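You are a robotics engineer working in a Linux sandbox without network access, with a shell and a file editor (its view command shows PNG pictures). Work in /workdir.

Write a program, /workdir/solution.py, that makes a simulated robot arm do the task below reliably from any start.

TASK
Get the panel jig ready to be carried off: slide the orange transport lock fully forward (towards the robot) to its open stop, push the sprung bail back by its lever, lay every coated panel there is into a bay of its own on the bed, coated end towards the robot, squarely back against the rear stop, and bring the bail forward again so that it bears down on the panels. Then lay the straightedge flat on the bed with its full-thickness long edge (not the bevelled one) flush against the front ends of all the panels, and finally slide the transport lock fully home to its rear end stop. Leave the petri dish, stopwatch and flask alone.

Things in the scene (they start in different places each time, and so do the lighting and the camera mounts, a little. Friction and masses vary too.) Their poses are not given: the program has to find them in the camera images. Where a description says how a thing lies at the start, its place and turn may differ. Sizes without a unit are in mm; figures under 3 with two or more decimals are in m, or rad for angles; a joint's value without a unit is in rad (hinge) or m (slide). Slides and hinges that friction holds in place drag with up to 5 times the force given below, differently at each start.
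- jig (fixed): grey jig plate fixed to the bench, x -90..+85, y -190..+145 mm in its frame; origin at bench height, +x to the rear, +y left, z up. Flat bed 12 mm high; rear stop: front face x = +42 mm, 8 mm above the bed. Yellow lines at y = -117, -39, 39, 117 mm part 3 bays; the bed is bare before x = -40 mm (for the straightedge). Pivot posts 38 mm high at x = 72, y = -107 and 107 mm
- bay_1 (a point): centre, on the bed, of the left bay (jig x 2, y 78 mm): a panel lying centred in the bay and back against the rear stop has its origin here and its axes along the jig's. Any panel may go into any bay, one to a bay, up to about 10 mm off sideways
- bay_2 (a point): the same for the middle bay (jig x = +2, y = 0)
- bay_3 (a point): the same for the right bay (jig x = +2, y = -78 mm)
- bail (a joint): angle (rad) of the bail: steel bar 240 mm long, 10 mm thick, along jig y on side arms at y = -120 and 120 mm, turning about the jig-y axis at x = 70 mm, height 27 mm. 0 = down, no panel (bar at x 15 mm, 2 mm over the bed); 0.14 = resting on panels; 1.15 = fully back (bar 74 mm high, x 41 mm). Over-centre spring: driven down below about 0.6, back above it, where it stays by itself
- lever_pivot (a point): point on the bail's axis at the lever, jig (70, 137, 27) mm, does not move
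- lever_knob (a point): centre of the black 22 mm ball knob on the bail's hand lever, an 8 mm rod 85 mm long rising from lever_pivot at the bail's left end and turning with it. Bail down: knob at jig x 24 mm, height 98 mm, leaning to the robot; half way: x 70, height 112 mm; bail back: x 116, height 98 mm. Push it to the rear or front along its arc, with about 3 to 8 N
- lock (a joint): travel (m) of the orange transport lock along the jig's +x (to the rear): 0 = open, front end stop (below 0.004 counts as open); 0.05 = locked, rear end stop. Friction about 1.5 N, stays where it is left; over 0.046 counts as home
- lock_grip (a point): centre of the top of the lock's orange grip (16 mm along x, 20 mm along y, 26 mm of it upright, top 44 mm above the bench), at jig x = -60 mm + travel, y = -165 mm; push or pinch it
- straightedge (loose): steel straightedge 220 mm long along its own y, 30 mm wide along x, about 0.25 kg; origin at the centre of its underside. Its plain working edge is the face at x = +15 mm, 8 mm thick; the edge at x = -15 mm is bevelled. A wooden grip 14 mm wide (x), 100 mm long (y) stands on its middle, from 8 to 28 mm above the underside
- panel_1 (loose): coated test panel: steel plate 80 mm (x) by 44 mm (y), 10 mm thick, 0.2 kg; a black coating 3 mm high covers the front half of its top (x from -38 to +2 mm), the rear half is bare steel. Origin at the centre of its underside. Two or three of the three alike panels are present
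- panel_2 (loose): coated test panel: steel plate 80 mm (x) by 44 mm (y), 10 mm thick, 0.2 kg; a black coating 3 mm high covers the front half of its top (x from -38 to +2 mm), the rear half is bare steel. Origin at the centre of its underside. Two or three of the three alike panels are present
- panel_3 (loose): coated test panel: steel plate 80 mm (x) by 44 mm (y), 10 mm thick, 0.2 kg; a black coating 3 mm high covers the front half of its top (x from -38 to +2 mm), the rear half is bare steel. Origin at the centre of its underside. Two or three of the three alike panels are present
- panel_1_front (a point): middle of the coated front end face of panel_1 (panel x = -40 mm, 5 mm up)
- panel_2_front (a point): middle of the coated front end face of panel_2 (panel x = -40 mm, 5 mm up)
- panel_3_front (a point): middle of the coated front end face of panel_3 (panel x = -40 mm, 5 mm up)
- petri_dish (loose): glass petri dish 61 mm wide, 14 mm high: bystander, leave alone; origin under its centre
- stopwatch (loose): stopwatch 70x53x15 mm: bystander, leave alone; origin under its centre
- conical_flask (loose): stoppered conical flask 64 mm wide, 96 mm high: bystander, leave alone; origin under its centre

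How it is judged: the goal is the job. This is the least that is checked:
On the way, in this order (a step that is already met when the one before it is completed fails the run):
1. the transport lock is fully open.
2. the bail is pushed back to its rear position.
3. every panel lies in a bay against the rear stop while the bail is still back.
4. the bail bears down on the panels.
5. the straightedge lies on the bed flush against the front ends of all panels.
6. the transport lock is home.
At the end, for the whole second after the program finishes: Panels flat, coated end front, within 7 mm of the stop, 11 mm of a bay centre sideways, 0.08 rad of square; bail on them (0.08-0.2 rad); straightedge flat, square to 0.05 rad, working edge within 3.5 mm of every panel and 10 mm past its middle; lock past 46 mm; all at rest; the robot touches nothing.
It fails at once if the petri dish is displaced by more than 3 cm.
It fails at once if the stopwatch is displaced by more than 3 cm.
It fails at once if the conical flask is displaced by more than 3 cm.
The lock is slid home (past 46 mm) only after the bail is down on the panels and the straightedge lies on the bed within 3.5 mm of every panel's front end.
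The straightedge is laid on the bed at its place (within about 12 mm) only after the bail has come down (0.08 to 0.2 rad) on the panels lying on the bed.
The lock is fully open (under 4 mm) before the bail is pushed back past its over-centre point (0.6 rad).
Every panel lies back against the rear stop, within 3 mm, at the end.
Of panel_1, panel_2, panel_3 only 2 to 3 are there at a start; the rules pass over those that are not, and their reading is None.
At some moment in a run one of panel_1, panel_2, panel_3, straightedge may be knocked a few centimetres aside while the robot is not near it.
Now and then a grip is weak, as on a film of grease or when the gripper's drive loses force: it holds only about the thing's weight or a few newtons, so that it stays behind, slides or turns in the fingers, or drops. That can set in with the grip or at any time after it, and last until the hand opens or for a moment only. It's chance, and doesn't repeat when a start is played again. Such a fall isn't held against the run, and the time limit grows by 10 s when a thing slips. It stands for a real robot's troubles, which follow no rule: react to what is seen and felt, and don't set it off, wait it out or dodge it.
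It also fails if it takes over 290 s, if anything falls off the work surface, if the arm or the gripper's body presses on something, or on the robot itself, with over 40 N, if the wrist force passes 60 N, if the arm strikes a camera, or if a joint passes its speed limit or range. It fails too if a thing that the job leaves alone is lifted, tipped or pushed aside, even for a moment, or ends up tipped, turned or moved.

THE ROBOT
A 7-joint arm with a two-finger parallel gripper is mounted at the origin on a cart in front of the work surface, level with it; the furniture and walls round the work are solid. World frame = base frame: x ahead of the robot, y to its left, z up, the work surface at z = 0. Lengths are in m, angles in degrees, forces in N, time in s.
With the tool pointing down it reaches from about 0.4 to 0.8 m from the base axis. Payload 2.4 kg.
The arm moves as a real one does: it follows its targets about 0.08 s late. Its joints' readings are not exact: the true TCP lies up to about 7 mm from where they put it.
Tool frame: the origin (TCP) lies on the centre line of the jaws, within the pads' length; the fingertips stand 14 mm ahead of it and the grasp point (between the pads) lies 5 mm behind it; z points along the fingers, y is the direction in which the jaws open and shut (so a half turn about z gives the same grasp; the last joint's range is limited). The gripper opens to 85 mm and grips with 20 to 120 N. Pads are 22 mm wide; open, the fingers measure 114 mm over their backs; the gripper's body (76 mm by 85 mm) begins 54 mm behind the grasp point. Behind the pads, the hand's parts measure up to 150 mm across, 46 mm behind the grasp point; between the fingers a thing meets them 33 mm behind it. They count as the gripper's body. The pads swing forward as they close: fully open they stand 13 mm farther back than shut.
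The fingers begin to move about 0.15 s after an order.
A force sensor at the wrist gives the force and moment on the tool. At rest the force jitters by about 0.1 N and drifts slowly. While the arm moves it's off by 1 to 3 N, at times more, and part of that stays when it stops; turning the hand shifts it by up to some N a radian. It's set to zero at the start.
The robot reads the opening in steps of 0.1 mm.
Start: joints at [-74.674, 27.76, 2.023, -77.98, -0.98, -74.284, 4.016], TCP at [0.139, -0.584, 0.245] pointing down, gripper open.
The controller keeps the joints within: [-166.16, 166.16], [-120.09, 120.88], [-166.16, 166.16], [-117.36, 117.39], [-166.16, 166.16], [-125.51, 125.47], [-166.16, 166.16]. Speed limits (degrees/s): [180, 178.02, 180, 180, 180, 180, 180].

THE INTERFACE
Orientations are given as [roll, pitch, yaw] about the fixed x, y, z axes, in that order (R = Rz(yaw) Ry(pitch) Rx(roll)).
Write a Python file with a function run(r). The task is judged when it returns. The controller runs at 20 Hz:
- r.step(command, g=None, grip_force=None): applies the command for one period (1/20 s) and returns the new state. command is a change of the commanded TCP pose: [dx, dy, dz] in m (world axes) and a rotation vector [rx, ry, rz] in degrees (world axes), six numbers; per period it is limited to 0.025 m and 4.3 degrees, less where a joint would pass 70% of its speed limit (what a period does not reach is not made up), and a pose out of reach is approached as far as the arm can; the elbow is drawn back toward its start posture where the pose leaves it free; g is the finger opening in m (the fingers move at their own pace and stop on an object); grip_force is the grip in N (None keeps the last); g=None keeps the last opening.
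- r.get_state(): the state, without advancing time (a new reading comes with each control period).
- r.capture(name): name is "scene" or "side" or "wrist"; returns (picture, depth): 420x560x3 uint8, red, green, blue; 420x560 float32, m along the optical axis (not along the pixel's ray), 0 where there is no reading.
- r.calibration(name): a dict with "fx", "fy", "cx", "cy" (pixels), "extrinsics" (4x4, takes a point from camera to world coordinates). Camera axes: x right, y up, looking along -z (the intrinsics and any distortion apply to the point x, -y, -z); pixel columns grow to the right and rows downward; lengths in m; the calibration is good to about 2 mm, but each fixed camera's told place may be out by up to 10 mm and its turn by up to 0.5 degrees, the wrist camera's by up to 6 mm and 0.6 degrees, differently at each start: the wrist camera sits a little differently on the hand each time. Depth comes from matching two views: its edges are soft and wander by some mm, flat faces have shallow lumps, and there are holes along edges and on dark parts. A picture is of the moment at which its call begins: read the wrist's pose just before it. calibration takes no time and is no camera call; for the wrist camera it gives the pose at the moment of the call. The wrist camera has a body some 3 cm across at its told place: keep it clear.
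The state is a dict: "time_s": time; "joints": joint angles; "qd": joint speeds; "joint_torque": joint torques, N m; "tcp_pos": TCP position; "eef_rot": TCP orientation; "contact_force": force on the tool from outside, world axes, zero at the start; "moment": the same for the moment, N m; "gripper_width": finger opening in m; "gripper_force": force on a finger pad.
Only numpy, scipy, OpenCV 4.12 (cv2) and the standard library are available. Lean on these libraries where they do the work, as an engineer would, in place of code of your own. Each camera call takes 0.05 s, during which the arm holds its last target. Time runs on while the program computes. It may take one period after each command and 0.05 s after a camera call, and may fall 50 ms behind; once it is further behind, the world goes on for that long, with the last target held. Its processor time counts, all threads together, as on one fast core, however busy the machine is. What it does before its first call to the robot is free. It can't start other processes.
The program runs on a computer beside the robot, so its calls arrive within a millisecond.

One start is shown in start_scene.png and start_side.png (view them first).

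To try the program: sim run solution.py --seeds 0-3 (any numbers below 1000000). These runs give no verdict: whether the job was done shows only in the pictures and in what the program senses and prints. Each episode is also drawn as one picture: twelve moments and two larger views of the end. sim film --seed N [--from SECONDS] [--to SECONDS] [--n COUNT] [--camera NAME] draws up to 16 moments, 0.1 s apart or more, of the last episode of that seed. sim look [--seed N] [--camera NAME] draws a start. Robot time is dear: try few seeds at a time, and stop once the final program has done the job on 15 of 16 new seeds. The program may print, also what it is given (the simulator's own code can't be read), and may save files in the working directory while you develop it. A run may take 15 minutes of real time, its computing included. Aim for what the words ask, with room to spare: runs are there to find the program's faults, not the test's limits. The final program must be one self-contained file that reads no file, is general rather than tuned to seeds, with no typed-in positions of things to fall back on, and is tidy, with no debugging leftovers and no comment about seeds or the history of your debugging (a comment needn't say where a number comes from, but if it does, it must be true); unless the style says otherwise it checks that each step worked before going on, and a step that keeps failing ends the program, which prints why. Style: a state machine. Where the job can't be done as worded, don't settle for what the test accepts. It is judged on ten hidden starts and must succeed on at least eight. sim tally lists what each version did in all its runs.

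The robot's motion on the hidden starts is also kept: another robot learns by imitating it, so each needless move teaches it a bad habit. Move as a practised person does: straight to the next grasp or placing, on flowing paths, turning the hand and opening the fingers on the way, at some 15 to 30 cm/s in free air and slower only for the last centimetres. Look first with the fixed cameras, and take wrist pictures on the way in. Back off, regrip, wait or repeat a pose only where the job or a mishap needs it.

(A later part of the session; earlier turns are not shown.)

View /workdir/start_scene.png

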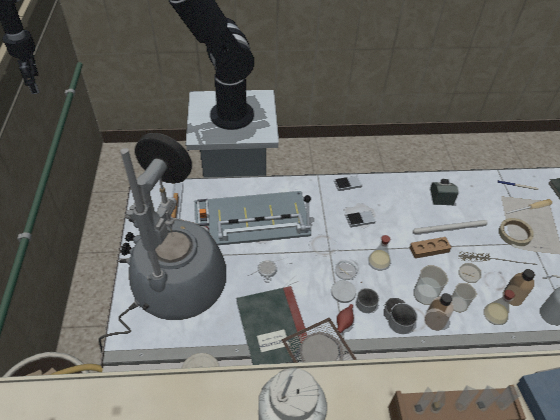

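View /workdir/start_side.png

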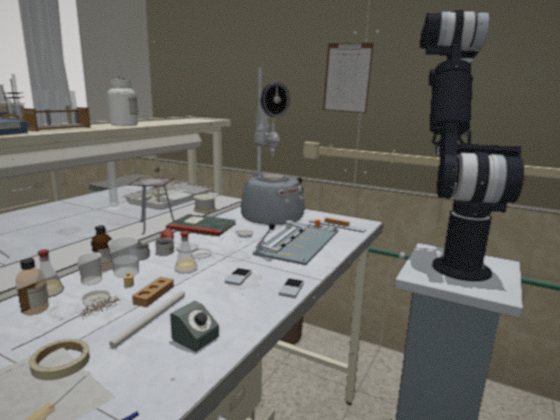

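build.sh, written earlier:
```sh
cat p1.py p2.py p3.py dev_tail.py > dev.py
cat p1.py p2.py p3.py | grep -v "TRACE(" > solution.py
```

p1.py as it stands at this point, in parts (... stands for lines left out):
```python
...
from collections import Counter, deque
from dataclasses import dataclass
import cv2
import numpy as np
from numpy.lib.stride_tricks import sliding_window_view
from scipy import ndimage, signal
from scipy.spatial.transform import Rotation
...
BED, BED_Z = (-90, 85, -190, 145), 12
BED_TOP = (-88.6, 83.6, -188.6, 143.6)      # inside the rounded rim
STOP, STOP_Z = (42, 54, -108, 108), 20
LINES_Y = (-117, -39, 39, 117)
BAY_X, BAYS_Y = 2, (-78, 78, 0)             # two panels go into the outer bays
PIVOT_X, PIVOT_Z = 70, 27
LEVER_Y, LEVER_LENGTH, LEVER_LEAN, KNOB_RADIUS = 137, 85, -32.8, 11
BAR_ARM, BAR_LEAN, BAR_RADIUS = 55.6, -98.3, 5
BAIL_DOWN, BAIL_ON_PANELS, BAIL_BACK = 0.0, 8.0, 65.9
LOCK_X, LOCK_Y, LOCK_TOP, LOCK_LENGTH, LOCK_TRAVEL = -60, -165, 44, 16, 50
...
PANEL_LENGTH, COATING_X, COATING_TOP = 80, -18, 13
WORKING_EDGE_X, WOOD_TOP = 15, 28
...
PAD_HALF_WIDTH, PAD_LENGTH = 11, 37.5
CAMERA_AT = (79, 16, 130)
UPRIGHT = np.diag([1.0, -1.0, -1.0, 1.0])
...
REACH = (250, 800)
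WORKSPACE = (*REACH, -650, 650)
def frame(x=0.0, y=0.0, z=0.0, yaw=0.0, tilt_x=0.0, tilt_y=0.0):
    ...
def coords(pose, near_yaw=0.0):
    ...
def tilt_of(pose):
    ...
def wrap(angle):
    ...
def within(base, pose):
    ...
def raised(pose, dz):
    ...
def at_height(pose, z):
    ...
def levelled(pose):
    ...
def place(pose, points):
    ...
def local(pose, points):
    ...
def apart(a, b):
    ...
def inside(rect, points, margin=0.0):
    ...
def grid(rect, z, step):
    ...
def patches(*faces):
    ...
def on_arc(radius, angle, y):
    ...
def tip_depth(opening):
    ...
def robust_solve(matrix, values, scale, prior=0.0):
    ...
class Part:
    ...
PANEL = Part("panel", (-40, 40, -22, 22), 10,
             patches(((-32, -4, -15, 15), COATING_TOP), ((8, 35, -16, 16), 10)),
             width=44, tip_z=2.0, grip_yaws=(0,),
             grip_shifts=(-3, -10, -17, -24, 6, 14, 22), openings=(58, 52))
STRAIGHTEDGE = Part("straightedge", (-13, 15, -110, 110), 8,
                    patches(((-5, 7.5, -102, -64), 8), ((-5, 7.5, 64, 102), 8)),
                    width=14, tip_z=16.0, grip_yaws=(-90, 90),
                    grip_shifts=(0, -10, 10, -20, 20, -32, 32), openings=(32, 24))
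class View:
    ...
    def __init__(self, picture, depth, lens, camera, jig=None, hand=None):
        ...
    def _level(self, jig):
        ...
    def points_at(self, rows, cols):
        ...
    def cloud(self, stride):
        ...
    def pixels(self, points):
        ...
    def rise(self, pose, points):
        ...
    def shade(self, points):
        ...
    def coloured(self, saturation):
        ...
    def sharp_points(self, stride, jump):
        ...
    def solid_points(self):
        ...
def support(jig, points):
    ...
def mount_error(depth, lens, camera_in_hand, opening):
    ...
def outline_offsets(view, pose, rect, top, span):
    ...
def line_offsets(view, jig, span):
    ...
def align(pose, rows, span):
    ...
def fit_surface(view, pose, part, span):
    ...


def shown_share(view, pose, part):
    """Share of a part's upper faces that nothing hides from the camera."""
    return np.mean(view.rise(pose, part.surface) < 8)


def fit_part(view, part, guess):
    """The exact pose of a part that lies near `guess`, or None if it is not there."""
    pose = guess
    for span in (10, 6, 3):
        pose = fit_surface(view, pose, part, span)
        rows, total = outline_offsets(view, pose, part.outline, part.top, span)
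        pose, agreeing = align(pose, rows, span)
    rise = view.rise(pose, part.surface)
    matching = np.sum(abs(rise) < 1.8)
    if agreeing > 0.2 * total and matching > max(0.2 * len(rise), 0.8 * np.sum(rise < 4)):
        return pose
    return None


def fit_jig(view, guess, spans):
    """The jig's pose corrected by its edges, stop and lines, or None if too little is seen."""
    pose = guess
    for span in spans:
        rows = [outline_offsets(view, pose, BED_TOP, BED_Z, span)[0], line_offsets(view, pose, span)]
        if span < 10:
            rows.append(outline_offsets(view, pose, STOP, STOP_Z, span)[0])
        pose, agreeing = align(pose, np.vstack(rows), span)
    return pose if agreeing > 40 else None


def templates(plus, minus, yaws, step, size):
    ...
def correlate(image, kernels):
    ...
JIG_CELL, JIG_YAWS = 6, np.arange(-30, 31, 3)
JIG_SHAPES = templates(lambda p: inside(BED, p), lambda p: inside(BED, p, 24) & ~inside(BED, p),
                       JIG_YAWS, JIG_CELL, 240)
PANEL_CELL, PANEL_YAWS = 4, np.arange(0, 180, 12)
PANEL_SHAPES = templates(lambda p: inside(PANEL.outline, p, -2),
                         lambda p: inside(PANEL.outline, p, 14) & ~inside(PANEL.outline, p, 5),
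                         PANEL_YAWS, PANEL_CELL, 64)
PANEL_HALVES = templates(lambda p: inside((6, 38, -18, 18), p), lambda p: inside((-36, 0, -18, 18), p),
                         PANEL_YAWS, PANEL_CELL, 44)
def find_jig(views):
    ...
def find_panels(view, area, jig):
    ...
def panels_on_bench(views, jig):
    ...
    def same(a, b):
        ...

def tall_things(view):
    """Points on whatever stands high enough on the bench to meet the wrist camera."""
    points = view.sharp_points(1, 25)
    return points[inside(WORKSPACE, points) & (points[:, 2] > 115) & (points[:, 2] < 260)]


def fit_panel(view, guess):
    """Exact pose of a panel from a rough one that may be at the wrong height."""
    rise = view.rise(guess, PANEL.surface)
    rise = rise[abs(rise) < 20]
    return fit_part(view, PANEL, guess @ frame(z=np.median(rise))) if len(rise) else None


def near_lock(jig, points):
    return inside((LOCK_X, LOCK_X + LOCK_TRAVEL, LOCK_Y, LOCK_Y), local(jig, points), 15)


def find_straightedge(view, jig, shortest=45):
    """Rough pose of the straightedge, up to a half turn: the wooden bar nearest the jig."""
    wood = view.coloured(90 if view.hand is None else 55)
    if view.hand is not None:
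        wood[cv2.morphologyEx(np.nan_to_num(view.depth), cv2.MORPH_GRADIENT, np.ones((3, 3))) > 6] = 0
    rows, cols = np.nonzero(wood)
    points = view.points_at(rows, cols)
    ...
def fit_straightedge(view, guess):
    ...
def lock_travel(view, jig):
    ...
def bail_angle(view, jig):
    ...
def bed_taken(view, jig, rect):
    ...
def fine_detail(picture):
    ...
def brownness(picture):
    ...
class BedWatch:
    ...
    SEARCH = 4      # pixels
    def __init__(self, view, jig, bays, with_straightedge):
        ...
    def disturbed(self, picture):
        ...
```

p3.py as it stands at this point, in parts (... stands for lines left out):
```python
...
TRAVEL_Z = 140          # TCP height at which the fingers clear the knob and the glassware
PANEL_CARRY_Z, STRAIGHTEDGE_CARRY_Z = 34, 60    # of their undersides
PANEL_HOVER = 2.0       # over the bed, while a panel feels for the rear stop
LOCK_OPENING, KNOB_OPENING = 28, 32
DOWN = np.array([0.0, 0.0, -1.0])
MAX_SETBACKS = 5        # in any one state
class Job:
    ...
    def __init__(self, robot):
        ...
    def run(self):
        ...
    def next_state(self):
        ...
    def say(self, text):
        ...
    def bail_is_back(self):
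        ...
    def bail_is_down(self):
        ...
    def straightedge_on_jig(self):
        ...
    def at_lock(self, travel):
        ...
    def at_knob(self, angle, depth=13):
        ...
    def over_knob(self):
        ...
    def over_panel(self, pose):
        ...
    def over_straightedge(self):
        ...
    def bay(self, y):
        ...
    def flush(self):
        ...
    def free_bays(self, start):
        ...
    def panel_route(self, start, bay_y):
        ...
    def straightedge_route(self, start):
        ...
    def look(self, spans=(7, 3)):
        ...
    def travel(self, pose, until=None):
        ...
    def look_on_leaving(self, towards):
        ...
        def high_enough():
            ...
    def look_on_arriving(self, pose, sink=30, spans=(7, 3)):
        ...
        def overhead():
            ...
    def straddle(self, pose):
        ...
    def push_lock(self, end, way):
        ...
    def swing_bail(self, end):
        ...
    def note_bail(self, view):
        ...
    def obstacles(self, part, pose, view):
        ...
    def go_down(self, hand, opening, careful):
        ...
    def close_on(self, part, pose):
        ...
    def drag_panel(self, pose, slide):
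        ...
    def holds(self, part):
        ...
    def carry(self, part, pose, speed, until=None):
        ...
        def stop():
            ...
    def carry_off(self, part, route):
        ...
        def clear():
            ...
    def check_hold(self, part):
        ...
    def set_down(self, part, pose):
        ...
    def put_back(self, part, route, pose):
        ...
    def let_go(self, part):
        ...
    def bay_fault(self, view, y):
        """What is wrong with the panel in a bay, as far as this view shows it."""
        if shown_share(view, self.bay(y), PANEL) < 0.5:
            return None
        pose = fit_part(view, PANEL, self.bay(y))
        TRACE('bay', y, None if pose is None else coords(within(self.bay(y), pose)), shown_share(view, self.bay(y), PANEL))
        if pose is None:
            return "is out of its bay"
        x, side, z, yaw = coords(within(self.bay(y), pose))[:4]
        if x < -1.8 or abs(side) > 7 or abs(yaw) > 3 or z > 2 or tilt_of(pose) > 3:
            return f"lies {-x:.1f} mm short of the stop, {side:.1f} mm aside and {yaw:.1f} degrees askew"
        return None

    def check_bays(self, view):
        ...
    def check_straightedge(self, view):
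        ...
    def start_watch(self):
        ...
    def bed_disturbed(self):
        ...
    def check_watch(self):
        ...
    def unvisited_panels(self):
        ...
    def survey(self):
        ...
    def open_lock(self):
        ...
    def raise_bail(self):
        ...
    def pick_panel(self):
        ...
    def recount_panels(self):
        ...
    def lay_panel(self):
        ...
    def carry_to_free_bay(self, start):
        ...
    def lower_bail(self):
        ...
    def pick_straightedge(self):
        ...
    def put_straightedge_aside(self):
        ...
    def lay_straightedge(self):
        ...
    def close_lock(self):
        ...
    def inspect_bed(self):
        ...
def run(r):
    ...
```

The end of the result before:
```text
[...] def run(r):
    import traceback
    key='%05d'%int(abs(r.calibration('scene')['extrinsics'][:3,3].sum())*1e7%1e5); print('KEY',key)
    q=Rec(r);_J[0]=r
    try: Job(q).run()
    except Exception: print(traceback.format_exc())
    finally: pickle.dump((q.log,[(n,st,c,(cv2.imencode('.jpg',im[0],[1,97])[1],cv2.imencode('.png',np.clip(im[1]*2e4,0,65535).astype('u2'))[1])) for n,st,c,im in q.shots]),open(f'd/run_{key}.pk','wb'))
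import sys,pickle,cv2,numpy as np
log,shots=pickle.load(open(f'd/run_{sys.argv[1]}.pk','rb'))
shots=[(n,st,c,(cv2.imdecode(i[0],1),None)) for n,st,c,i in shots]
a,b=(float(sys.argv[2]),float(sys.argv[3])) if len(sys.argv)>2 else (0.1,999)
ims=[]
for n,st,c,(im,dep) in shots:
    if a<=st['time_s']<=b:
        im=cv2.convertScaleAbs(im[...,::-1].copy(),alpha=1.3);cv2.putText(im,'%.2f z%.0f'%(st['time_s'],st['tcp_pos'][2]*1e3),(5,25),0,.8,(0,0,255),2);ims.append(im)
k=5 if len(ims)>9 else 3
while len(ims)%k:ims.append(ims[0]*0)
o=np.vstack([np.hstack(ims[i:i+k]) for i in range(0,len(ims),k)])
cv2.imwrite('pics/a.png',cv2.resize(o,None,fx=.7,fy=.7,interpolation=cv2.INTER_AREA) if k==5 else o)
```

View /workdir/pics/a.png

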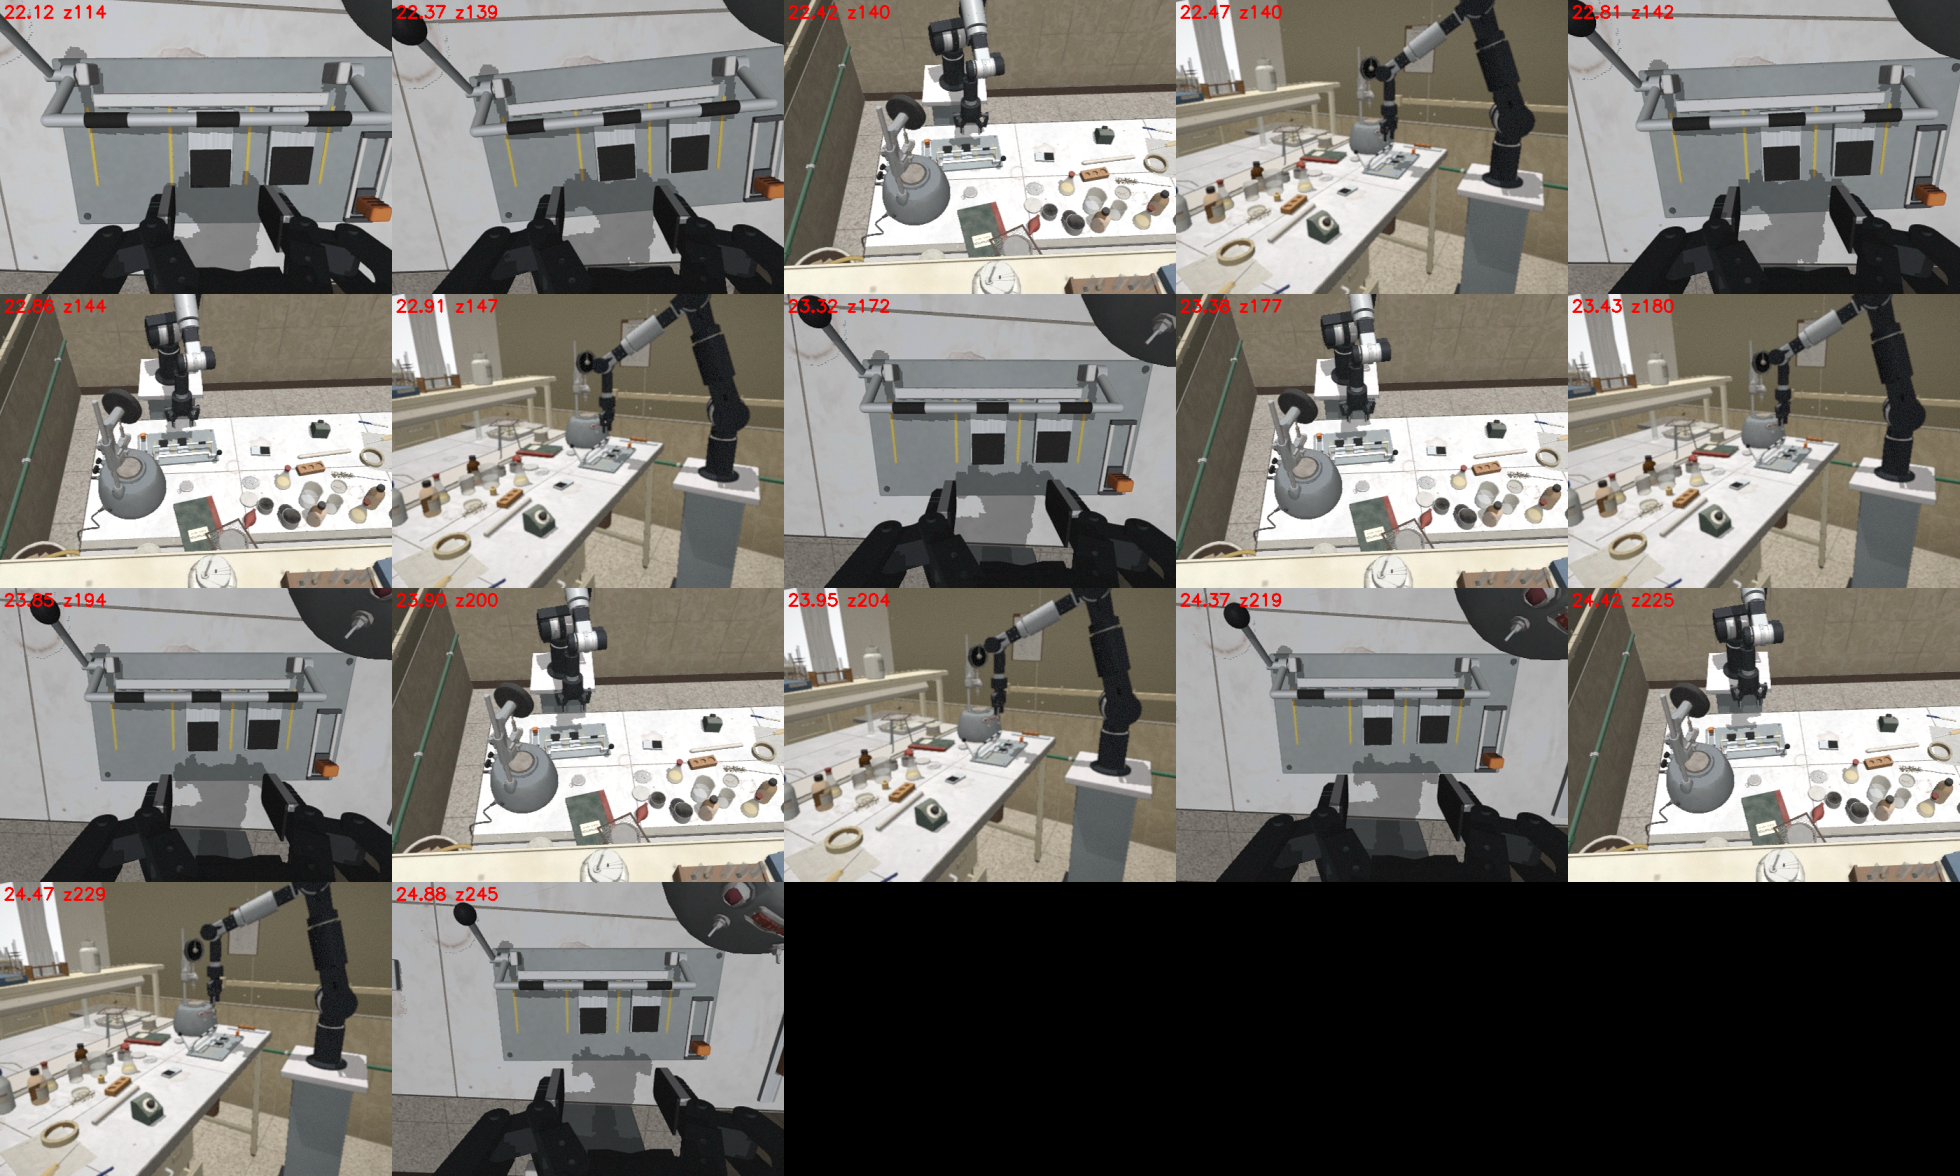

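```bash
cd /workdir && cat > off.py <<'EOF'
import sys,pickle,cv2,numpy as np,importlib,glob
import dev as D
from dev import *
D.TRACE=lambda *a:None
def views(key):
    log,shots=pickle.load(open(f'd/run_{key}.pk','rb'))
    class R:
        def get_state(s):return s.st
        def calibration(s,n):return s.c
        def capture(s,n):return s.im
    r=R();dec=lambda i:(cv2.imdecode(i[0],1),(cv2.imdecode(i[1],-1)/2e4).astype('f4'))
    def load(sh): r.st,r.c,r.im=sh[1],sh[2],dec(sh[3])
    load(shots[0]);arm=Arm(r);cam=Cameras(r,arm);cam.measure_mount()
    vs=[]
    for sh in shots[1:3]: load(sh);vs.append(cam.fixed(sh[0]))
    jig=find_jig(vs);first=True
    for sh in shots[3:]:
        if sh[0]!='wrist':continue
        load(sh);v=cam.wrist(jig)
        if inside(BED,local(jig,v.hand[:3,3]),70):
            j=fit_jig(v,jig,(22,8,3) if first else (7,3))
            if j is not None: jig=j;first=False
        yield sh[1]['time_s'],v,jig
if __name__=='__main__':
  for t,v,jig in views(sys.argv[1]):
    if float(sys.argv[2])<t<float(sys.argv[3]):
        x,y=(jig@frame(2,0))[:2,3]
        print('t',round(t,2))
        for s,p in find_panels(v,(x-150,x+150,y-150,y+150),jig):
            f=fit_panel(v,p)
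            print('  ',round(s,2),coords(within(jig,p)),None if f is None else coords(within(jig,f)))
        f=fit_panel(v,jig@frame(2,0,12));print('   guess',None if f is None else coords(within(jig,f)))
EOF
python3 off.py 88400 22 25; ls d/run_* | wc -l
```

```text
t 22.12
   1.14 [  6.6 -78.5  12.   -4.   -0.    0. ] [  1.8 -78.   12.    0.6  -0.1  -0.1]
   1.05 [-12.1  -1.   12.   -4.   -0.    0. ] None
   guess [-0.5  0.2 12.1  0.4 -0.3 -0.1]
t 22.37
   1.16 [  6.5 -78.5  12.   -4.   -0.    0. ] [  1.9 -78.1  12.1   0.4   0.   -0.1]
   1.05 [-16.1  -0.7  12.   -4.   -0.    0. ] None
   guess [-0.9  0.2 12.1  0.1  0.2 -0.1]
t 22.81
   1.16 [  6.5 -78.5  12.   -4.   -0.    0. ] [  1.1 -78.2  12.    1.   -0.   -0.2]
   1.03 [-16.1  -0.7  12.   -4.   -0.    0. ] None
   guess [-0.7  0.2 12.1  0.1  0.2  0.3]
t 23.32
   1.11 [  6.5 -78.5  12.   -4.   -0.    0. ] [  2.1 -78.5  12.1  -0.3   0.2  -0.1]
   1.1 [-12.1  -1.   12.   -4.   -0.    0. ] None
   guess [-0.6  0.2 12.2  0.5  0.2 -0. ]
t 23.85
   1.09 [-12.1  -1.   12.   -3.9  -0.    0. ] None
   1.05 [ -1.1 -74.   12.   20.1  -0.    0. ] [  2.3 -77.9  12.    1.4   0.1   0.3]
   guess [-0.1  0.3 12.2  0.3 -0.6  0.2]
t 24.37
   1.12 [-12.1  -1.   12.   -4.   -0.    0. ] None
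   1.06 [  6.6 -78.5  12.   -4.   -0.    0. ] [  2.2 -77.7  12.1   1.3   0.1  -0.2]
   guess [ 0.1  0.5 12.2  1.5 -0.3  0.1]
t 24.88
   1.14 [-12.1  -1.   12.   -3.9  -0.    0. ] None
   1.09 [  6.6 -78.5  12.   -3.9  -0.    0. ] [  2.1 -77.7  12.3   1.5   0.   -0.3]
   guess [-0.8  0.5 12.2  1.4 -0.3  0.2]
6
```

```bash
cd /workdir && python3 - <<'EOF'
s=open('p1.py').read()
old=s[s.index("def fit_panel(view, guess):"):s.index("def near_lock")]
new='''def fit_panel(view, guess):
    """Exact pose of a panel from a rough one, which may be off in height and, if part hidden, lengthwise."""
    for shift in (0, 12, -12, 22):
        start = guess @ frame(shift)
        rise = view.rise(start, PANEL.surface)
        rise = rise[abs(rise) < 20]
        pose = fit_part(view, PANEL, start @ frame(z=np.median(rise))) if len(rise) else None
        if pose is not None:
            return pose
    return None


'''
open('p1.py','w').write(s.replace(old,new))
EOF
sh build.sh; cat > off2.py <<'EOF'
from off import *
import time
for key in ('88400','06468','06629','58035'):
  n=bad=miss=0;worst=0
  for t,v,jig in views(key):
    if not(10<t<36):continue
    h=v.hand[:3,3]
    if h[2]<100: continue
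    x,y=h[:2]
    for s,p in find_panels(v,(x-150,x+150,y-150,y+150),jig):
        t0=time.process_time();f=fit_panel(v,p);worst=max(worst,time.process_time()-t0)
        if f is None: print(key,round(t,1),'miss',round(s,2),coords(within(jig,p)));continue
        g=fit_part(v,PANEL,f)
        print(key,round(t,1),round(s,2),coords(within(jig,f)),'rough',coords(within(f,p))[[0,1,3]]) if inside(BED,local(jig,f[:3,3])) or g is None or apart(f,g)>1 else None
        for dx in (-24,-18,-12,-6,6,12):
          for dy,da in((0,0),(4,8),(-3,-10)):
            e=fit_panel(v,f@frame(dx,dy,0,da));n+=1
            if e is None: miss+=1
            elif apart(e,f)>3 or abs(coords(within(f,e))[3])>3 or tilt_of(within(f,e))>2.5: bad+=1;print('    BAD',dx,dy,da,coords(within(f,e)))
  print(key,'n',n,'miss',miss,'bad',bad,'worst s',worst)
EOF
python3 off2.py
```

```text
    BAD 12 0 0 [24.  -0.3 -5.  -2.3 -0.   9.4]
    BAD 12 0 0 [ 8.9  0.  -0.   0.3 -0.2  0. ]
88400 10.7 miss 1.06 [ 62.9 328.5   0.  -75.8  -0.    0. ]
88400 16.2 0.98 [  1.  -78.4  12.2   0.2  -0.2  -0. ] rough [ 3.4 -2.1 -4.2]
    BAD -24 4 8 [-8.1 -0.   0.   0.4 -0.  -0. ]
    BAD -24 4 8 [-10.2  -0.1  -0.    0.1  -0.1  -0.1]
    BAD -12 4 8 [-10.2  -0.1  -0.    0.   -0.1  -0.1]
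    BAD 12 0 0 [10.7  0.  -0.1  0.3 -0.2  0.2]
    BAD -24 0 0 [-8.4  0.   0.   0.4 -0.  -0.1]
    BAD -12 0 0 [-8.4  0.   0.   0.4 -0.  -0.1]
    BAD 12 0 0 [24.   1.  -5.4  2.5  0.6 10.2]
    BAD 12 4 8 [24.5  1.1 -5.4  2.5  0.2 10. ]
88400 22.1 1.14 [  1.9 -78.   12.    0.6  -0.2  -0.1] rough [ 4.5  1.3 -4.6]
    BAD -24 4 8 [-8.8  0.   0.  -0.3  0.1  0.1]
    BAD 12 -3 -10 [11.8 -0.4 -0.9 -0.9  0.3  2. ]
88400 22.1 1.07 [-0.5  0.2 12.1  0.3 -0.4 -0.1] rough [-11.8   0.7  -4.3]
88400 22.4 1.17 [  1.9 -78.1  12.1   0.2  -0.   -0.1] rough [ 3.8 -1.9 -4.2]
88400 22.4 1.03 [-0.9  0.2 12.1  0.1  0.2 -0.1] rough [-15.7   1.6  -4.1]
    BAD -24 4 8 [-8.5  0.1  0.   0.4  0.2 -0.1]
    BAD -24 -3 -10 [-8.1 -0.   0.   0.3  0.1 -0.1]
    BAD -12 4 8 [-8.7  0.1  0.   0.4  0.1 -0.1]
    BAD -12 -3 -10 [-8.2 -0.   0.   0.3  0.2 -0.1]
88400 22.8 1.1 [  1.  -78.2  12.    1.1  -0.1  -0.1] rough [ 6.4 -0.7 -5.1]
    BAD -12 4 8 [-8.7  0.1  0.  -0.4 -0.1 -0.1]
    BAD 12 0 0 [12.6 -0.4 -0.8 -0.2 -0.3  1.9]
    BAD 12 4 8 [12.6 -0.3 -0.8 -0.1 -0.2  1.9]
    BAD 12 -3 -10 [12.6 -0.4 -0.8 -0.3 -0.3  1.9]
88400 22.8 1.09 [-0.7  0.1 12.1 -0.1  0.2  0.3] rough [-6.3  2.3  8.1]
    BAD -24 -3 -10 [-7.9 -0.   0.   0.3  0.  -0.2]
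88400 23.3 1.13 [  2.2 -78.5  12.1  -0.5   0.2  -0.1] rough [ 5.5 -0.2 -3.5]
    BAD -24 4 8 [-8.7  0.1  0.   0.3 -0.2 -0. ]
    BAD 12 0 0 [11.3 -0.1 -1.   0.2 -0.4  1.9]
    BAD 12 4 8 [11.2 -0.1 -1.   0.4 -0.4  1.9]
    BAD 12 -3 -10 [11.2 -0.1 -1.   0.1 -0.4  1.9]
88400 23.3 1.1 [-0.7  0.1 12.2  0.3  0.2 -0. ] rough [-10.1  -1.3  -4.4]
    BAD -24 4 8 [-8.6  0.  -0.   0.2  0.1 -0.1]
    BAD -24 -3 -10 [-8.5  0.  -0.   0.   0.1 -0. ]
88400 23.9 1.08 [  2.4 -78.   12.    1.1   0.1   0.2] rough [ 4.5 -1.1 -5.1]
    BAD 12 0 0 [10.8 -0.2 -0.7 -0.5  0.4  1.6]
    BAD 12 4 8 [10.7 -0.1 -0.6 -0.1  0.1  1.7]
    BAD 12 -3 -10 [10.7 -0.2 -0.7 -0.6  0.3  1.6]
88400 23.9 1.07 [-0.   0.4 12.2  0.4 -0.5  0.2] rough [-11.9  -1.9  -4.3]
88400 24.4 1.13 [-8.5  0.2 12.2  1.6 -0.4 -0.1] rough [-3.1 -1.6 -5.6]
    BAD -24 0 0 [ 8.5 -0.  -0.  -0.2  0.1  0.1]
    BAD -24 4 8 [ 8.6  0.   0.  -0.   0.   0.2]
    BAD -24 -3 -10 [ 8.7  0.   0.  -0.1  0.1  0.2]
    BAD -18 0 0 [ 8.6  0.1  0.  -0.   0.   0.2]
    BAD -18 4 8 [ 8.6  0.   0.  -0.1  0.1  0.2]
    BAD -18 -3 -10 [ 8.6  0.   0.  -0.3  0.1  0.2]
    BAD -12 0 0 [8.6 0.  0.  0.1 0.  0.2]
    BAD -12 4 8 [ 8.6  0.1  0.  -0.2  0.1  0.2]
    BAD -12 -3 -10 [ 8.7 -0.   0.  -0.2  0.   0.2]
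    BAD -6 0 0 [8.6 0.1 0.  0.1 0.  0.2]
    BAD -6 4 8 [ 8.6  0.   0.  -0.1  0.   0.2]
    BAD -6 -3 -10 [ 8.6  0.  -0.  -0.3  0.   0.2]
    BAD 6 0 0 [8.6 0.1 0.  0.1 0.  0.2]
    BAD 6 4 8 [ 8.6  0.   0.  -0.2  0.1  0.2]
    BAD 6 -3 -10 [ 8.7  0.   0.  -0.2  0.   0.2]
    BAD 12 0 0 [ 8.6  0.   0.  -0.2  0.   0.2]
    BAD 12 4 8 [ 8.6  0.   0.  -0.1  0.1  0.2]
    BAD 12 -3 -10 [ 8.5  0.1 -0.  -0.1  0.1  0.2]
88400 24.4 1.03 [  2.2 -77.7  12.1   1.3   0.1  -0.2] rough [ 4.8 -1.4 -5.2]
    BAD 12 -3 -10 [11.5 -0.1 -0.9 -0.3  0.4  2.1]
88400 24.9 1.13 [-10.4   0.2  12.2   1.8  -0.6   0.2] rough [-1.4 -1.7 -5.7]
    BAD -24 4 8 [ 9.6 -0.   0.  -0.6  0.4  0.1]
    BAD -24 -3 -10 [ 9.5  0.   0.  -0.6  0.4  0. ]
    BAD -18 0 0 [ 9.6  0.1  0.  -0.4  0.4  0.1]
    BAD -18 4 8 [ 9.6  0.1  0.  -0.4  0.3  0.1]
    BAD -18 -3 -10 [ 9.6 -0.   0.  -0.5  0.4  0. ]
    BAD -12 0 0 [ 9.6  0.1  0.  -0.4  0.3  0.1]
    BAD -12 4 8 [ 9.7 -0.   0.  -0.4  0.3  0.1]
    BAD -12 -3 -10 [ 9.6  0.   0.  -0.5  0.3  0. ]
    BAD -6 0 0 [ 9.6  0.   0.  -0.5  0.3  0.1]
    BAD -6 4 8 [ 9.6  0.   0.  -0.4  0.3  0.1]
    BAD -6 -3 -10 [ 9.6  0.   0.  -0.4  0.4  0. ]
    BAD 6 0 0 [ 9.6  0.   0.  -0.5  0.3  0.1]
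    BAD 6 4 8 [ 9.6  0.   0.  -0.5  0.3  0.1]
    BAD 6 -3 -10 [ 9.6  0.   0.  -0.4  0.3  0.1]
    BAD 12 0 0 [ 9.6  0.   0.  -0.4  0.3  0.1]
    BAD 12 4 8 [ 9.7 -0.   0.  -0.5  0.4  0.1]
    BAD 12 -3 -10 [ 9.6  0.   0.  -0.5  0.3  0. ]
88400 24.9 1.05 [  2.2 -77.7  12.3   1.6   0.1  -0.3] rough [ 4.8 -1.4 -5.5]
    BAD 12 0 0 [10.6 -0.3 -0.9 -0.6 -0.4  2. ]
    BAD 12 4 8 [10.5 -0.3 -0.9 -0.4 -0.3  2.1]
    BAD 12 -3 -10 [10.4 -0.2 -0.9 -0.4 -0.1  2. ]
88400 n 342 miss 1 bad 69 worst s 0.01941686900000006
    BAD 12 0 0 [24.  -0.  -5.4 -0.1  0.4 10.3]
    BAD -24 0 0 [-8.4  0.1  0.  -0.3  0.2 -0.2]
    BAD -12 0 0 [-8.4  0.1  0.  -0.3  0.2 -0.2]
    BAD 12 0 0 [21.5 -2.9 -4.8 -7.3  0.2 10. ]
    BAD 12 4 8 [ 9.9 -0.  -0.1  0.1  0.   0. ]
06468 16.2 0.87 [  1.9 -79.5  12.2   1.   -0.1  -0.3] rough [-18.2  -0.2  -1.7]
    BAD 12 0 0 [11.5 -0.4 -0.9 -1.1  0.   2.2]
    BAD 12 4 8 [11.6 -0.3 -1.  -1.   0.2  2.4]
    BAD 12 -3 -10 [11.4 -0.4 -0.9 -1.2 -0.1  2.2]
    BAD -24 4 8 [-8.3 -0.1  0.  -0.2  0.1  0. ]
    BAD -24 -3 -10 [-7.6 -0.   0.  -0.1  0.1  0. ]
    BAD -12 4 8 [-8.4 -0.1  0.  -0.1  0.1  0. ]
    BAD 12 0 0 [23.9 -2.  -5.5 -4.   0.3 10.2]
06468 17.9 miss 0.97 [  26.5  381.     0.  -144.7   -0.     0. ]
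06468 24.1 1.03 [  0.9 -79.1  12.1   0.5   0.1   0. ] rough [ 7.3  1.7 -1.1]
    BAD -24 0 0 [-35.    0.8   3.   -0.4  -0.1   0.1]
    BAD -24 4 8 [-8.8 -0.   0.1 -0.   0.2 -0.1]
    BAD -24 -3 -10 [-11.3   0.1   0.1  -0.1   0.1  -0.1]
    BAD -12 4 8 [-10.3   0.    0.1   0.1   0.3  -0.2]
    BAD 12 0 0 [12.4 -0.4 -0.8 -0.5 -0.2  1.8]
    BAD 12 4 8 [12.4 -0.3 -0.8 -0.3 -0.2  1.8]
    BAD 12 -3 -10 [12.5 -0.3 -0.8 -0.5 -0.1  1.9]
06468 24.1 0.85 [ 1.9  0.9 12.2  0.7 -0.1 -0.2] rough [ 7.   1.7 -1.3]
    BAD 12 0 0 [24.  -0.3 -5.4 -1.6  0.3 10.2]
    BAD 12 -3 -10 [10.6  0.  -0.1  0.  -0.5 -0.1]
06468 26.4 miss 0.77 [145.7 527.    0.   95.4  -0.    0. ]
06468 32.7 1.02 [ 0.9  0.8 12.1  0.4  0.2  0. ] rough [ 7.1  1.3 -1. ]
    BAD -24 0 0 [-35.1   0.5   3.   -0.4  -0.   -0.2]
    BAD -24 -3 -10 [-35.1   0.7   2.9  -1.   -0.1  -0.3]
    BAD -12 -3 -10 [-11.5   0.    0.    0.3   0.4  -0.2]
06468 32.7 0.85 [  2.3 -79.6  12.1   0.6  -0.3  -0.2] rough [ 5.1  5.7 -1.1]
    BAD 12 4 8 [11.1  0.2 -1.   0.5  0.1  2. ]
    BAD 12 -3 -10 [11.   0.  -1.   0.   0.1  2.1]
06468 32.7 0.83 [ 2.  77.2 12.2  1.   0.2  0. ] rough [ 6.8  0.9 -1.5]
    BAD 12 0 0 [11.2 -0.1 -0.8 -0.4 -0.2  1.9]
    BAD 12 4 8 [11.3 -0.2 -0.8 -0.5 -0.4  2. ]
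    BAD 12 -3 -10 [11.2 -0.1 -0.8 -0.4 -0.3  2. ]
06468 34.0 0.98 [ 1.5 76.2 12.2 -0.2 -0.1  0. ] rough [ 5.7  2.9 -0.2]
    BAD 12 0 0 [12.1  0.1 -0.2  0.4 -0.1  0.3]
    BAD 12 4 8 [12.   0.1 -0.2  0.4 -0.1  0.3]
    BAD 12 -3 -10 [12.2  0.1 -0.2  0.4 -0.1  0.3]
06468 34.0 0.9 [-14.7 -18.2  14.9  90.2   0.5   0. ] rough [ 5.5 -1.2 -6.7]
06468 34.0 miss 0.76 [215.   49.5   0.  179.5  -0.    0. ]
06468 n 216 miss 0 bad 32 worst s 0.025133996999999297
    BAD 12 0 0 [23.9 -1.3 -5.5 -3.5  0.6 10.5]
06629 16.0 0.95 [  1.5 -78.   12.2   0.2  -0.3  -0. ] rough [ 6.6 -1.4 -2.1]
    BAD -24 4 8 [-8.7 -0.   0.   0.   0.3 -0.1]
    BAD 12 4 8 [11.9  0.1 -0.9  0.1 -0.1  1.9]
    BAD 12 -3 -10 [11.9  0.  -0.9 -0.1 -0.   1.9]
    BAD 12 0 0 [24.  -0.1 -5.2 -0.1  1.4  9.6]
    BAD 12 4 8 [ 9.1 -0.1 -0.  -0.1 -0.1  0.1]
06629 18.8 miss 0.72 [183.4 510.1   0.  -85.8  -0.    0. ]
06629 25.8 0.92 [ 1.8 77.3 12.2  0.7 -0.1 -0.2] rough [ 6.5  0.8 -2.4]
    BAD -24 4 8 [-8.5  0.1  0.   0.1  0.3 -0.1]
    BAD -12 4 8 [-8.4  0.   0.   0.2  0.3 -0.1]
06629 25.8 0.8 [  1.8 -77.8  12.    1.4   0.1   0.1] rough [ 6.   3.8 -3.1]
    BAD 12 0 0 [11.8 -0.2 -0.7 -0.4  0.1  1.7]
    BAD 12 4 8 [11.8 -0.2 -0.7 -0.4  0.1  1.6]
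    BAD 12 -3 -10 [11.8 -0.2 -0.7 -0.5  0.2  1.6]
06629 27.0 miss 0.98 [-17.8  93.   12.   94.2  -0.    0. ]
06629 27.0 0.66 [13.2 76.5 12.  -0.1 -0.1  0.4] rough [ 12.4  -4.8 -13.7]
    BAD -24 0 0 [-11.9   0.    0.   -0.3   0.1  -0.6]
    BAD -24 4 8 [-12.    0.1   0.   -0.3   0.1  -0.6]
    BAD -24 -3 -10 [-12.1   0.1   0.   -0.3  -0.1  -0.6]
    BAD -18 0 0 [-11.9   0.    0.   -0.2   0.1  -0.5]
    BAD -18 4 8 [-12.    0.    0.   -0.3   0.2  -0.6]
    BAD -18 -3 -10 [-12.    0.    0.1  -0.3   0.1  -0.6]
    BAD -12 0 0 [-11.9   0.    0.   -0.3   0.1  -0.6]
    BAD -12 4 8 [-11.9   0.    0.   -0.2   0.1  -0.6]
    BAD -12 -3 -10 [-12.    0.    0.   -0.3   0.1  -0.5]
    BAD -6 0 0 [-11.9   0.    0.   -0.3   0.1  -0.5]
    BAD -6 4 8 [-11.9   0.    0.   -0.2   0.1  -0.5]
    BAD -6 -3 -10 [-12.    0.    0.   -0.3   0.2  -0.6]
    BAD 12 0 0 [30.4  0.2 -5.1 -0.   0.9 10. ]
06629 29.1 1.15 [ 2.3 76.5 12.2  0.6  0.1 -0. ] rough [ 4.2  3.3 -2.3]
    BAD 12 0 0 [10.5 -0.1 -0.1 -0.   0.1  0.2]
    BAD 12 4 8 [10.7 -0.  -0.1  0.1  0.1  0.2]
    BAD 12 -3 -10 [10.5 -0.  -0.1 -0.2  0.   0.2]
06629 31.0 miss 0.79 [  86.7 -317.4    0.    -1.8   -0.     0. ]
06629 31.0 miss 0.67 [ -49.2 -313.2    0.    -1.8   -0.     0. ]
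06629 n 126 miss 0 bad 27 worst s 0.026669495000000154
    BAD 12 0 0 [24.   0.2 -5.4  0.1 -0.2 10.3]
    BAD 12 4 8 [10.1  0.  -0.  -0.3 -0.2  0.2]
    BAD 12 0 0 [24.  -0.2 -5.2  0.6  0.7 10.2]
    BAD 12 4 8 [24.7 -0.1 -5.2  1.4  0.3 10.3]
    BAD -24 -3 -10 [-7.7 -0.   0.  -0.5 -0.2 -0.2]
    BAD 12 0 0 [24.   2.  -5.4  4.5 -0.2 10.2]
    BAD 12 4 8 [11.5 -0.  -0.1  0.3  0.3  0.1]
    BAD 12 0 0 [ 7.4 -0.  -0.  -0.1 -0.3  0. ]
    BAD 12 4 8 [24.6  0.1 -5.3  1.6  0.2  9.9]
    BAD 12 0 0 [24.  -1.1 -5.4 -2.5  0.  10.5]
    BAD 12 4 8 [ 9.9 -0.  -0.   0.2  0.  -0.1]
    BAD 12 -3 -10 [10.2 -0.  -0.   0.   0.1 -0.1]
    BAD 12 0 0 [24.   1.9 -5.5  5.5 -0.4 10.3]
    BAD 12 4 8 [ 9.5 -0.1 -0.  -0.3 -0.  -0.1]
    BAD 12 0 0 [24.  -0.2 -5.2 -0.   0.4 10. ]
    BAD 12 -3 -10 [ 8.4  0.  -0.  -0.  -0.1 -0. ]
    BAD 12 0 0 [24.  -0.5 -5.4 -1.9  0.1 10.4]
    BAD 12 4 8 [ 9.8 -0.  -0.   0.1  0.   0. ]
58035 31.1 miss 0.98 [ -7.5 -62.2  12.   73.6  -0.    0. ]
58035 31.1 0.62 [ 42.3 -79.3   5.3  -1.5   0.1   7. ] rough [-13.9  -2.2   3.1]
    BAD -24 0 0 [-12.   -0.4  -0.4  -0.8   0.    0.9]
    BAD -24 4 8 [-11.6   1.9  -0.4   4.5  -0.    0.8]
    BAD -24 -3 -10 [-15.2  -2.3  -0.4  -5.3   0.    1.4]
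    BAD -12 0 0 [-12.   -0.4  -0.4  -0.8   0.    0.9]
    BAD -12 -3 -10 [-11.4  -2.9  -0.4  -5.7   0.4   0.7]
    BAD 12 4 8 [ 0.7  3.4  0.3  5.4 -0.3 -0.1]
    BAD 12 -3 -10 [ 0.7 -3.8  0.3 -7.4  1.5 -0. ]
    BAD 12 0 0 [23.9 -1.2 -5.6 -3.8 -0.2 10.6]
    BAD 12 4 8 [10.   0.1 -0.  -0.3 -0.2 -0.2]
58035 32.6 miss 0.73 [ 72.4 439.4   0.  -94.4  -0.    0. ]
58035 n 180 miss 0 bad 27 worst s 0.035233785999999157
```

```bash
cd /workdir && python3 - <<'EOF'
s=open('p1.py').read()
old=s[s.index("def fit_panel(view, guess):"):s.index("def near_lock")]
new='''def fit_panel(view, guess):
    """Exact pose of a panel from a rough one, which may be off in height and, if part hidden, lengthwise."""
    rise = view.rise(guess, PANEL.surface)
    rise = rise[abs(rise) < 20]
    if not len(rise):
        return None
    return fit_part(view, PANEL, *(guess @ frame(shift, 0, np.median(rise)) for shift in (0, -9, 9, 18)))


'''
s=s.replace(old,new)
old=s[s.index("def fit_part(view, part, guess):"):s.index("def fit_jig")]
new='''def fit_part(view, part, *guesses):
    """The exact pose of a part that lies near one of the guesses, or None if it is not there."""
    best, best_merit = None, -np.inf
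    for pose in guesses:
        for span in (10, 6, 3):
            pose = fit_surface(view, pose, part, span)
            rows, total = outline_offsets(view, pose, part.outline, part.top, span)
            pose, agreeing = align(pose, rows, span)
        rise = view.rise(pose, part.surface)
        matching, unhidden = np.sum(abs(rise) < 1.8), np.sum(rise < 4)
        if agreeing > 0.2 * total and matching > max(0.2 * len(rise), 0.8 * unhidden):
            merit = agreeing / total + 2 * np.mean(np.exp(-rise[rise < 4] ** 2))
            if merit > best_merit:
                best, best_merit = pose, merit
    return best


'''
s=s.replace(old,new)
open('p1.py','w').write(s)
s=open('p3.py').read()
s=s.replace("pose = fit_part(view, PANEL, self.bay(y))\n","pose = fit_part(view, PANEL, self.bay(y), self.bay(y) @ frame(-11))\n")
open('p3.py','w').write(s)
EOF
sh build.sh; cat >> off2.py <<'EOF'
print('bay check')
import collections
res=collections.defaultdict(list)
for key in ('88400','06468','06629','58035'):
  for t,v,jig in views(key):
    if not(15<t<50) or v.hand[2,3]<100:continue
    for y in BAYS_Y:
        b=jig@frame(2,y,12)
        if shown_share(v,b,PANEL)<.5:continue
        f=fit_part(v,PANEL,b)
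        if f is None:continue
        for d in (0,3,6,9,12,15,20,25):
            g=b@frame(d);e=fit_part(v,PANEL,g,g@frame(-11))
            res[d].append(np.nan if e is None else coords(within(f,e))[0])
for d in res: print(d,np.array(res[d]))
EOF
python3 off2.py
```

```text
88400 10.7 miss 1.06 [ 62.9 328.5   0.  -75.8  -0.    0. ]
88400 16.2 0.98 [  1.1 -78.3  12.1   0.3  -0.3   0. ] rough [ 3.3 -2.2 -4.4]
88400 22.1 1.14 [  1.8 -78.   12.    0.5  -0.1  -0.1] rough [ 4.6  1.3 -4.5]
88400 22.1 1.07 [-0.5  0.2 12.1  0.4 -0.3 -0.1] rough [-11.7   0.7  -4.4]
88400 22.4 1.17 [  1.8 -78.1  12.1   0.4   0.1  -0.2] rough [ 3.9 -2.  -4.4]
88400 22.4 1.03 [-1.   0.2 12.1  0.2  0.2 -0.1] rough [-15.6   1.6  -4.2]
88400 22.8 1.1 [  1.  -78.1  12.    1.1   0.1  -0.2] rough [ 6.4 -0.8 -5.1]
88400 22.8 1.09 [-0.7  0.1 12.1 -0.1  0.2  0.3] rough [-6.2  2.3  8.1]
88400 23.3 1.13 [  2.2 -78.5  12.1  -0.5   0.2  -0.1] rough [ 5.5 -0.2 -3.5]
88400 23.3 1.1 [-0.7  0.1 12.2  0.3  0.2 -0. ] rough [-10.1  -1.3  -4.4]
88400 23.9 1.08 [  2.1 -78.   12.    1.3   0.1   0.3] rough [ 4.7 -1.2 -5.2]
88400 23.9 1.07 [-0.3  0.3 12.2  0.3 -0.6  0.3] rough [-11.7  -1.8  -4.2]
88400 24.4 1.13 [ 0.1  0.4 12.2  1.4 -0.3  0.1] rough [-11.7  -1.7  -5.3]
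88400 24.4 1.03 [  2.1 -77.7  12.1   1.2   0.1  -0.1] rough [ 4.9 -1.4 -5.2]
88400 24.9 1.13 [-0.8  0.5 12.2  1.3 -0.3  0.2] rough [-11.   -1.8  -5.3]
88400 24.9 1.05 [  2.1 -77.7  12.3   1.6   0.1  -0.4] rough [ 4.8 -1.4 -5.5]
88400 n 342 miss 0 bad 0 worst s 0.03665902700000068
06468 16.2 0.87 [  1.8 -79.5  12.2   1.1  -0.1  -0.3] rough [-18.1  -0.1  -1.8]
06468 17.9 miss 0.97 [  26.5  381.     0.  -144.7   -0.     0. ]
06468 24.1 1.03 [  0.9 -79.1  12.1   0.5   0.1   0. ] rough [ 7.3  1.7 -1.1]
06468 24.1 0.85 [ 2.2  0.8 12.2  0.7 -0.  -0.2] rough [ 6.8  1.7 -1.3]
06468 26.4 miss 0.77 [145.7 527.    0.   95.4  -0.    0. ]
06468 32.7 1.02 [ 1.2  0.9 12.1  0.6  0.3  0. ] rough [ 6.9  1.2 -1.1]
06468 32.7 0.85 [  2.6 -79.7  12.1   0.6  -0.1  -0.2] rough [ 4.8  5.8 -1.1]
06468 32.7 0.83 [ 2.1 77.1 12.2  0.9  0.2  0. ] rough [ 6.7  0.9 -1.4]
06468 34.0 0.98 [ 1.5 76.2 12.2 -0.2 -0.1  0. ] rough [ 5.7  2.9 -0.2]
06468 34.0 0.9 [-14.7 -18.2  14.9  90.2   0.5   0. ] rough [ 5.5 -1.2 -6.7]
06468 34.0 miss 0.76 [215.   49.5   0.  179.5  -0.    0. ]
06468 n 216 miss 0 bad 0 worst s 0.03505943299999714
06629 16.0 0.95 [  1.5 -78.   12.2   0.4  -0.2  -0.1] rough [ 6.7 -1.4 -2.2]
06629 18.8 miss 0.72 [183.4 510.1   0.  -85.8  -0.    0. ]
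06629 25.8 0.92 [ 1.7 77.3 12.2  0.6 -0.1 -0.2] rough [ 6.6  0.8 -2.4]
06629 25.8 0.8 [  1.7 -77.8  12.    1.4   0.2   0.1] rough [ 6.1  3.8 -3.1]
06629 27.0 miss 0.98 [-17.8  93.   12.   94.2  -0.    0. ]
06629 27.0 0.66 [13.2 76.4 12.  -0.1 -0.1  0.5] rough [ 12.4  -4.7 -13.7]
    BAD -24 0 0 [-11.9   0.    0.   -0.2   0.1  -0.6]
    BAD -24 4 8 [-11.9   0.1   0.   -0.2   0.1  -0.6]
    BAD -24 -3 -10 [-11.9   0.    0.   -0.3   0.   -0.5]
    BAD -18 0 0 [-11.9   0.1   0.   -0.2   0.1  -0.6]
    BAD -18 4 8 [-11.9   0.1   0.1  -0.2   0.2  -0.6]
    BAD -18 -3 -10 [-11.9   0.    0.1  -0.3   0.1  -0.6]
    BAD -12 0 0 [-11.9   0.1   0.   -0.3   0.   -0.6]
    BAD -12 4 8 [-11.9   0.1   0.   -0.2   0.1  -0.6]
    BAD -12 -3 -10 [-11.9   0.1   0.   -0.2  -0.   -0.5]
    BAD -6 0 0 [-11.9   0.1   0.   -0.3   0.   -0.6]
    BAD -6 4 8 [-12.    0.1   0.   -0.3   0.   -0.6]
    BAD -6 -3 -10 [-11.9   0.1   0.   -0.3   0.   -0.6]
    BAD 6 4 8 [-11.8   0.1   0.1  -0.3   0.1  -0.6]
06629 29.1 1.15 [ 2.4 76.4 12.2  0.7  0.1 -0.1] rough [ 4.1  3.4 -2.5]
06629 31.0 miss 0.79 [  86.7 -317.4    0.    -1.8   -0.     0. ]
06629 31.0 miss 0.67 [ -49.2 -313.2    0.    -1.8   -0.     0. ]
06629 n 126 miss 0 bad 13 worst s 0.03630211100000125
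58035 31.1 miss 0.98 [ -7.5 -62.2  12.   73.6  -0.    0. ]
58035 31.1 0.62 [ 42.2 -79.2   5.3  -1.4   0.3   7. ] rough [-13.9  -2.3   3. ]
    BAD -12 0 0 [-12.   -0.6  -0.3  -0.8  -0.3   0.9]
    BAD -12 4 8 [-10.4   2.2  -0.4   5.   -0.5   0.5]
    BAD -12 -3 -10 [-11.3  -3.4  -0.3  -7.1   0.1   0.7]
    BAD -6 0 0 [-14.9  -0.6  -0.3  -1.5   0.4   1.4]
    BAD -6 4 8 [-15.    1.1  -0.2   2.9  -0.3   1.4]
58035 32.6 miss 0.73 [ 72.4 439.4   0.  -94.4  -0.    0. ]
58035 n 180 miss 0 bad 5 worst s 0.029301037000003305
bay check
0 [ 0.2  0.   0.   0.   0.  -0.   0.  -0.  -0.   0.1 -0.  -0.  -0.   0.   0.  -0.   0.   0.1  0.   0.  -0.   0.  -0.1  0.   0.   0.   0.   0.   0.   0.  -0.1  0.  -0.  -0.   0.   0.   0.  -0.   0.
 -0.1  0.  -0.1 -0.1  0.2  0.   0.   0. ]
3 [-0.  -0.1  0.  -0.  -0.1 -0.1  0.   0.3 -0.   0.1 -0.  -0.1 -0.   0.  -0.  -0.1  0.2  0.1  0.2  0.  -0.2 -0.1  0.1  0.   0.   1.9  3.   0.4 -1.4 -0.  -0.2  0.1 -0.   0.   0.1  3.   3.  -5.3  0.
 -0.2  0.1 -0.   0.   0.1  0.1 -0.1 -0. ]
6 [ 0.  -0.1  0.   0.   0.  -0.1  0.  -0.  -0.1  0.1 -0.1 -0.  -0.   0.  -0.  -0.   0.   0.1  0.1 -0.  -0.1 -0.1  0.  -0.   0.   1.9  0.5  0.3 -5.  -0.   0.  -0.  -0.1  0.  -0.1 -0.9 -2.7 -5.  -0.
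 -0.1  0.1 -0.1 -0.   0.2  0.  -0.  -0.1]
9 [-0.1 -0.1 -0.  -0.  -0.1  0.  -0.   0.1  0.   0.2  0.  -0.  -0.1  0.  -0.1 -0.   0.1 -0.1 -0.1 -0.  -0.  -0.  -0.   0.  -0.  -0.6  0.   0.4 -2.   0.   0.  -0.  -0.1  0.   0.  -2.  -0.1 -2.   0.
 -0.  -0.   0.  -0.   0.1  0.  -0.  -0.1]
12 [-0.  -0.   0.1 -0.   0.  -0.   0.1  0.  -0.   0.1 -0.  -0.  -0.1  0.   0.  -0.1  0.2  0.  -0.1  0.  -0.  -0.   0.1 -0.  -0.1  2.5  1.   0.3  1.   0.   0.   0.  -0.   0.  -0.   1.   1.   2.5 -0.
 -0.1  0.1 -0.1 -0.1 -0.  -0.  -0.1 -0.2]
15 [ 0.  -0.1 -0.1 -0.1 -0.  -0.   0.   0.2  0.   0.2  0.   0.  -0.1 -0.  -0.   0.   0.2  0.2 -0.1 -0.1 -0.1  0.  -0.1  0.  -0.   5.4  4.   0.9  4.   0.  -0.1 -0.   0.   0.  -0.   4.8  6.1 10.3 -0.1
  0.   0.1 -0.  -0.1 -0.1 -0.  -0.  -0.1]
20 [ nan  nan  nan  nan  nan 12.5  nan 11.4  nan 10.8  nan  0.2  nan  0.   nan 11.4 12.5 11.7 10.8 11.3  nan -0.  -0.  -0.   0.  12.3 10.9  8.7 10.9 12.  11.8  nan 11.8  0.1  0.  10.7 10.6 10.9  nan
  nan 11.4  0.2 11.7 12.8  0.  -0.1 -0.1]
25 [ nan 11.8  nan  nan  nan 12.6  nan 11.5  nan 11.   nan  nan  nan 10.4  nan 11.6 12.5  nan 10.9 11.1 12.2 12.3 12.  11.5 10.  12.3 10.7  9.7 10.8  nan 11.8  nan 11.8 10.5  0.  10.6 10.4 10.9  nan
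  nan 11.6 11.4  nan 12.8 12.  11.3 11.7]
```

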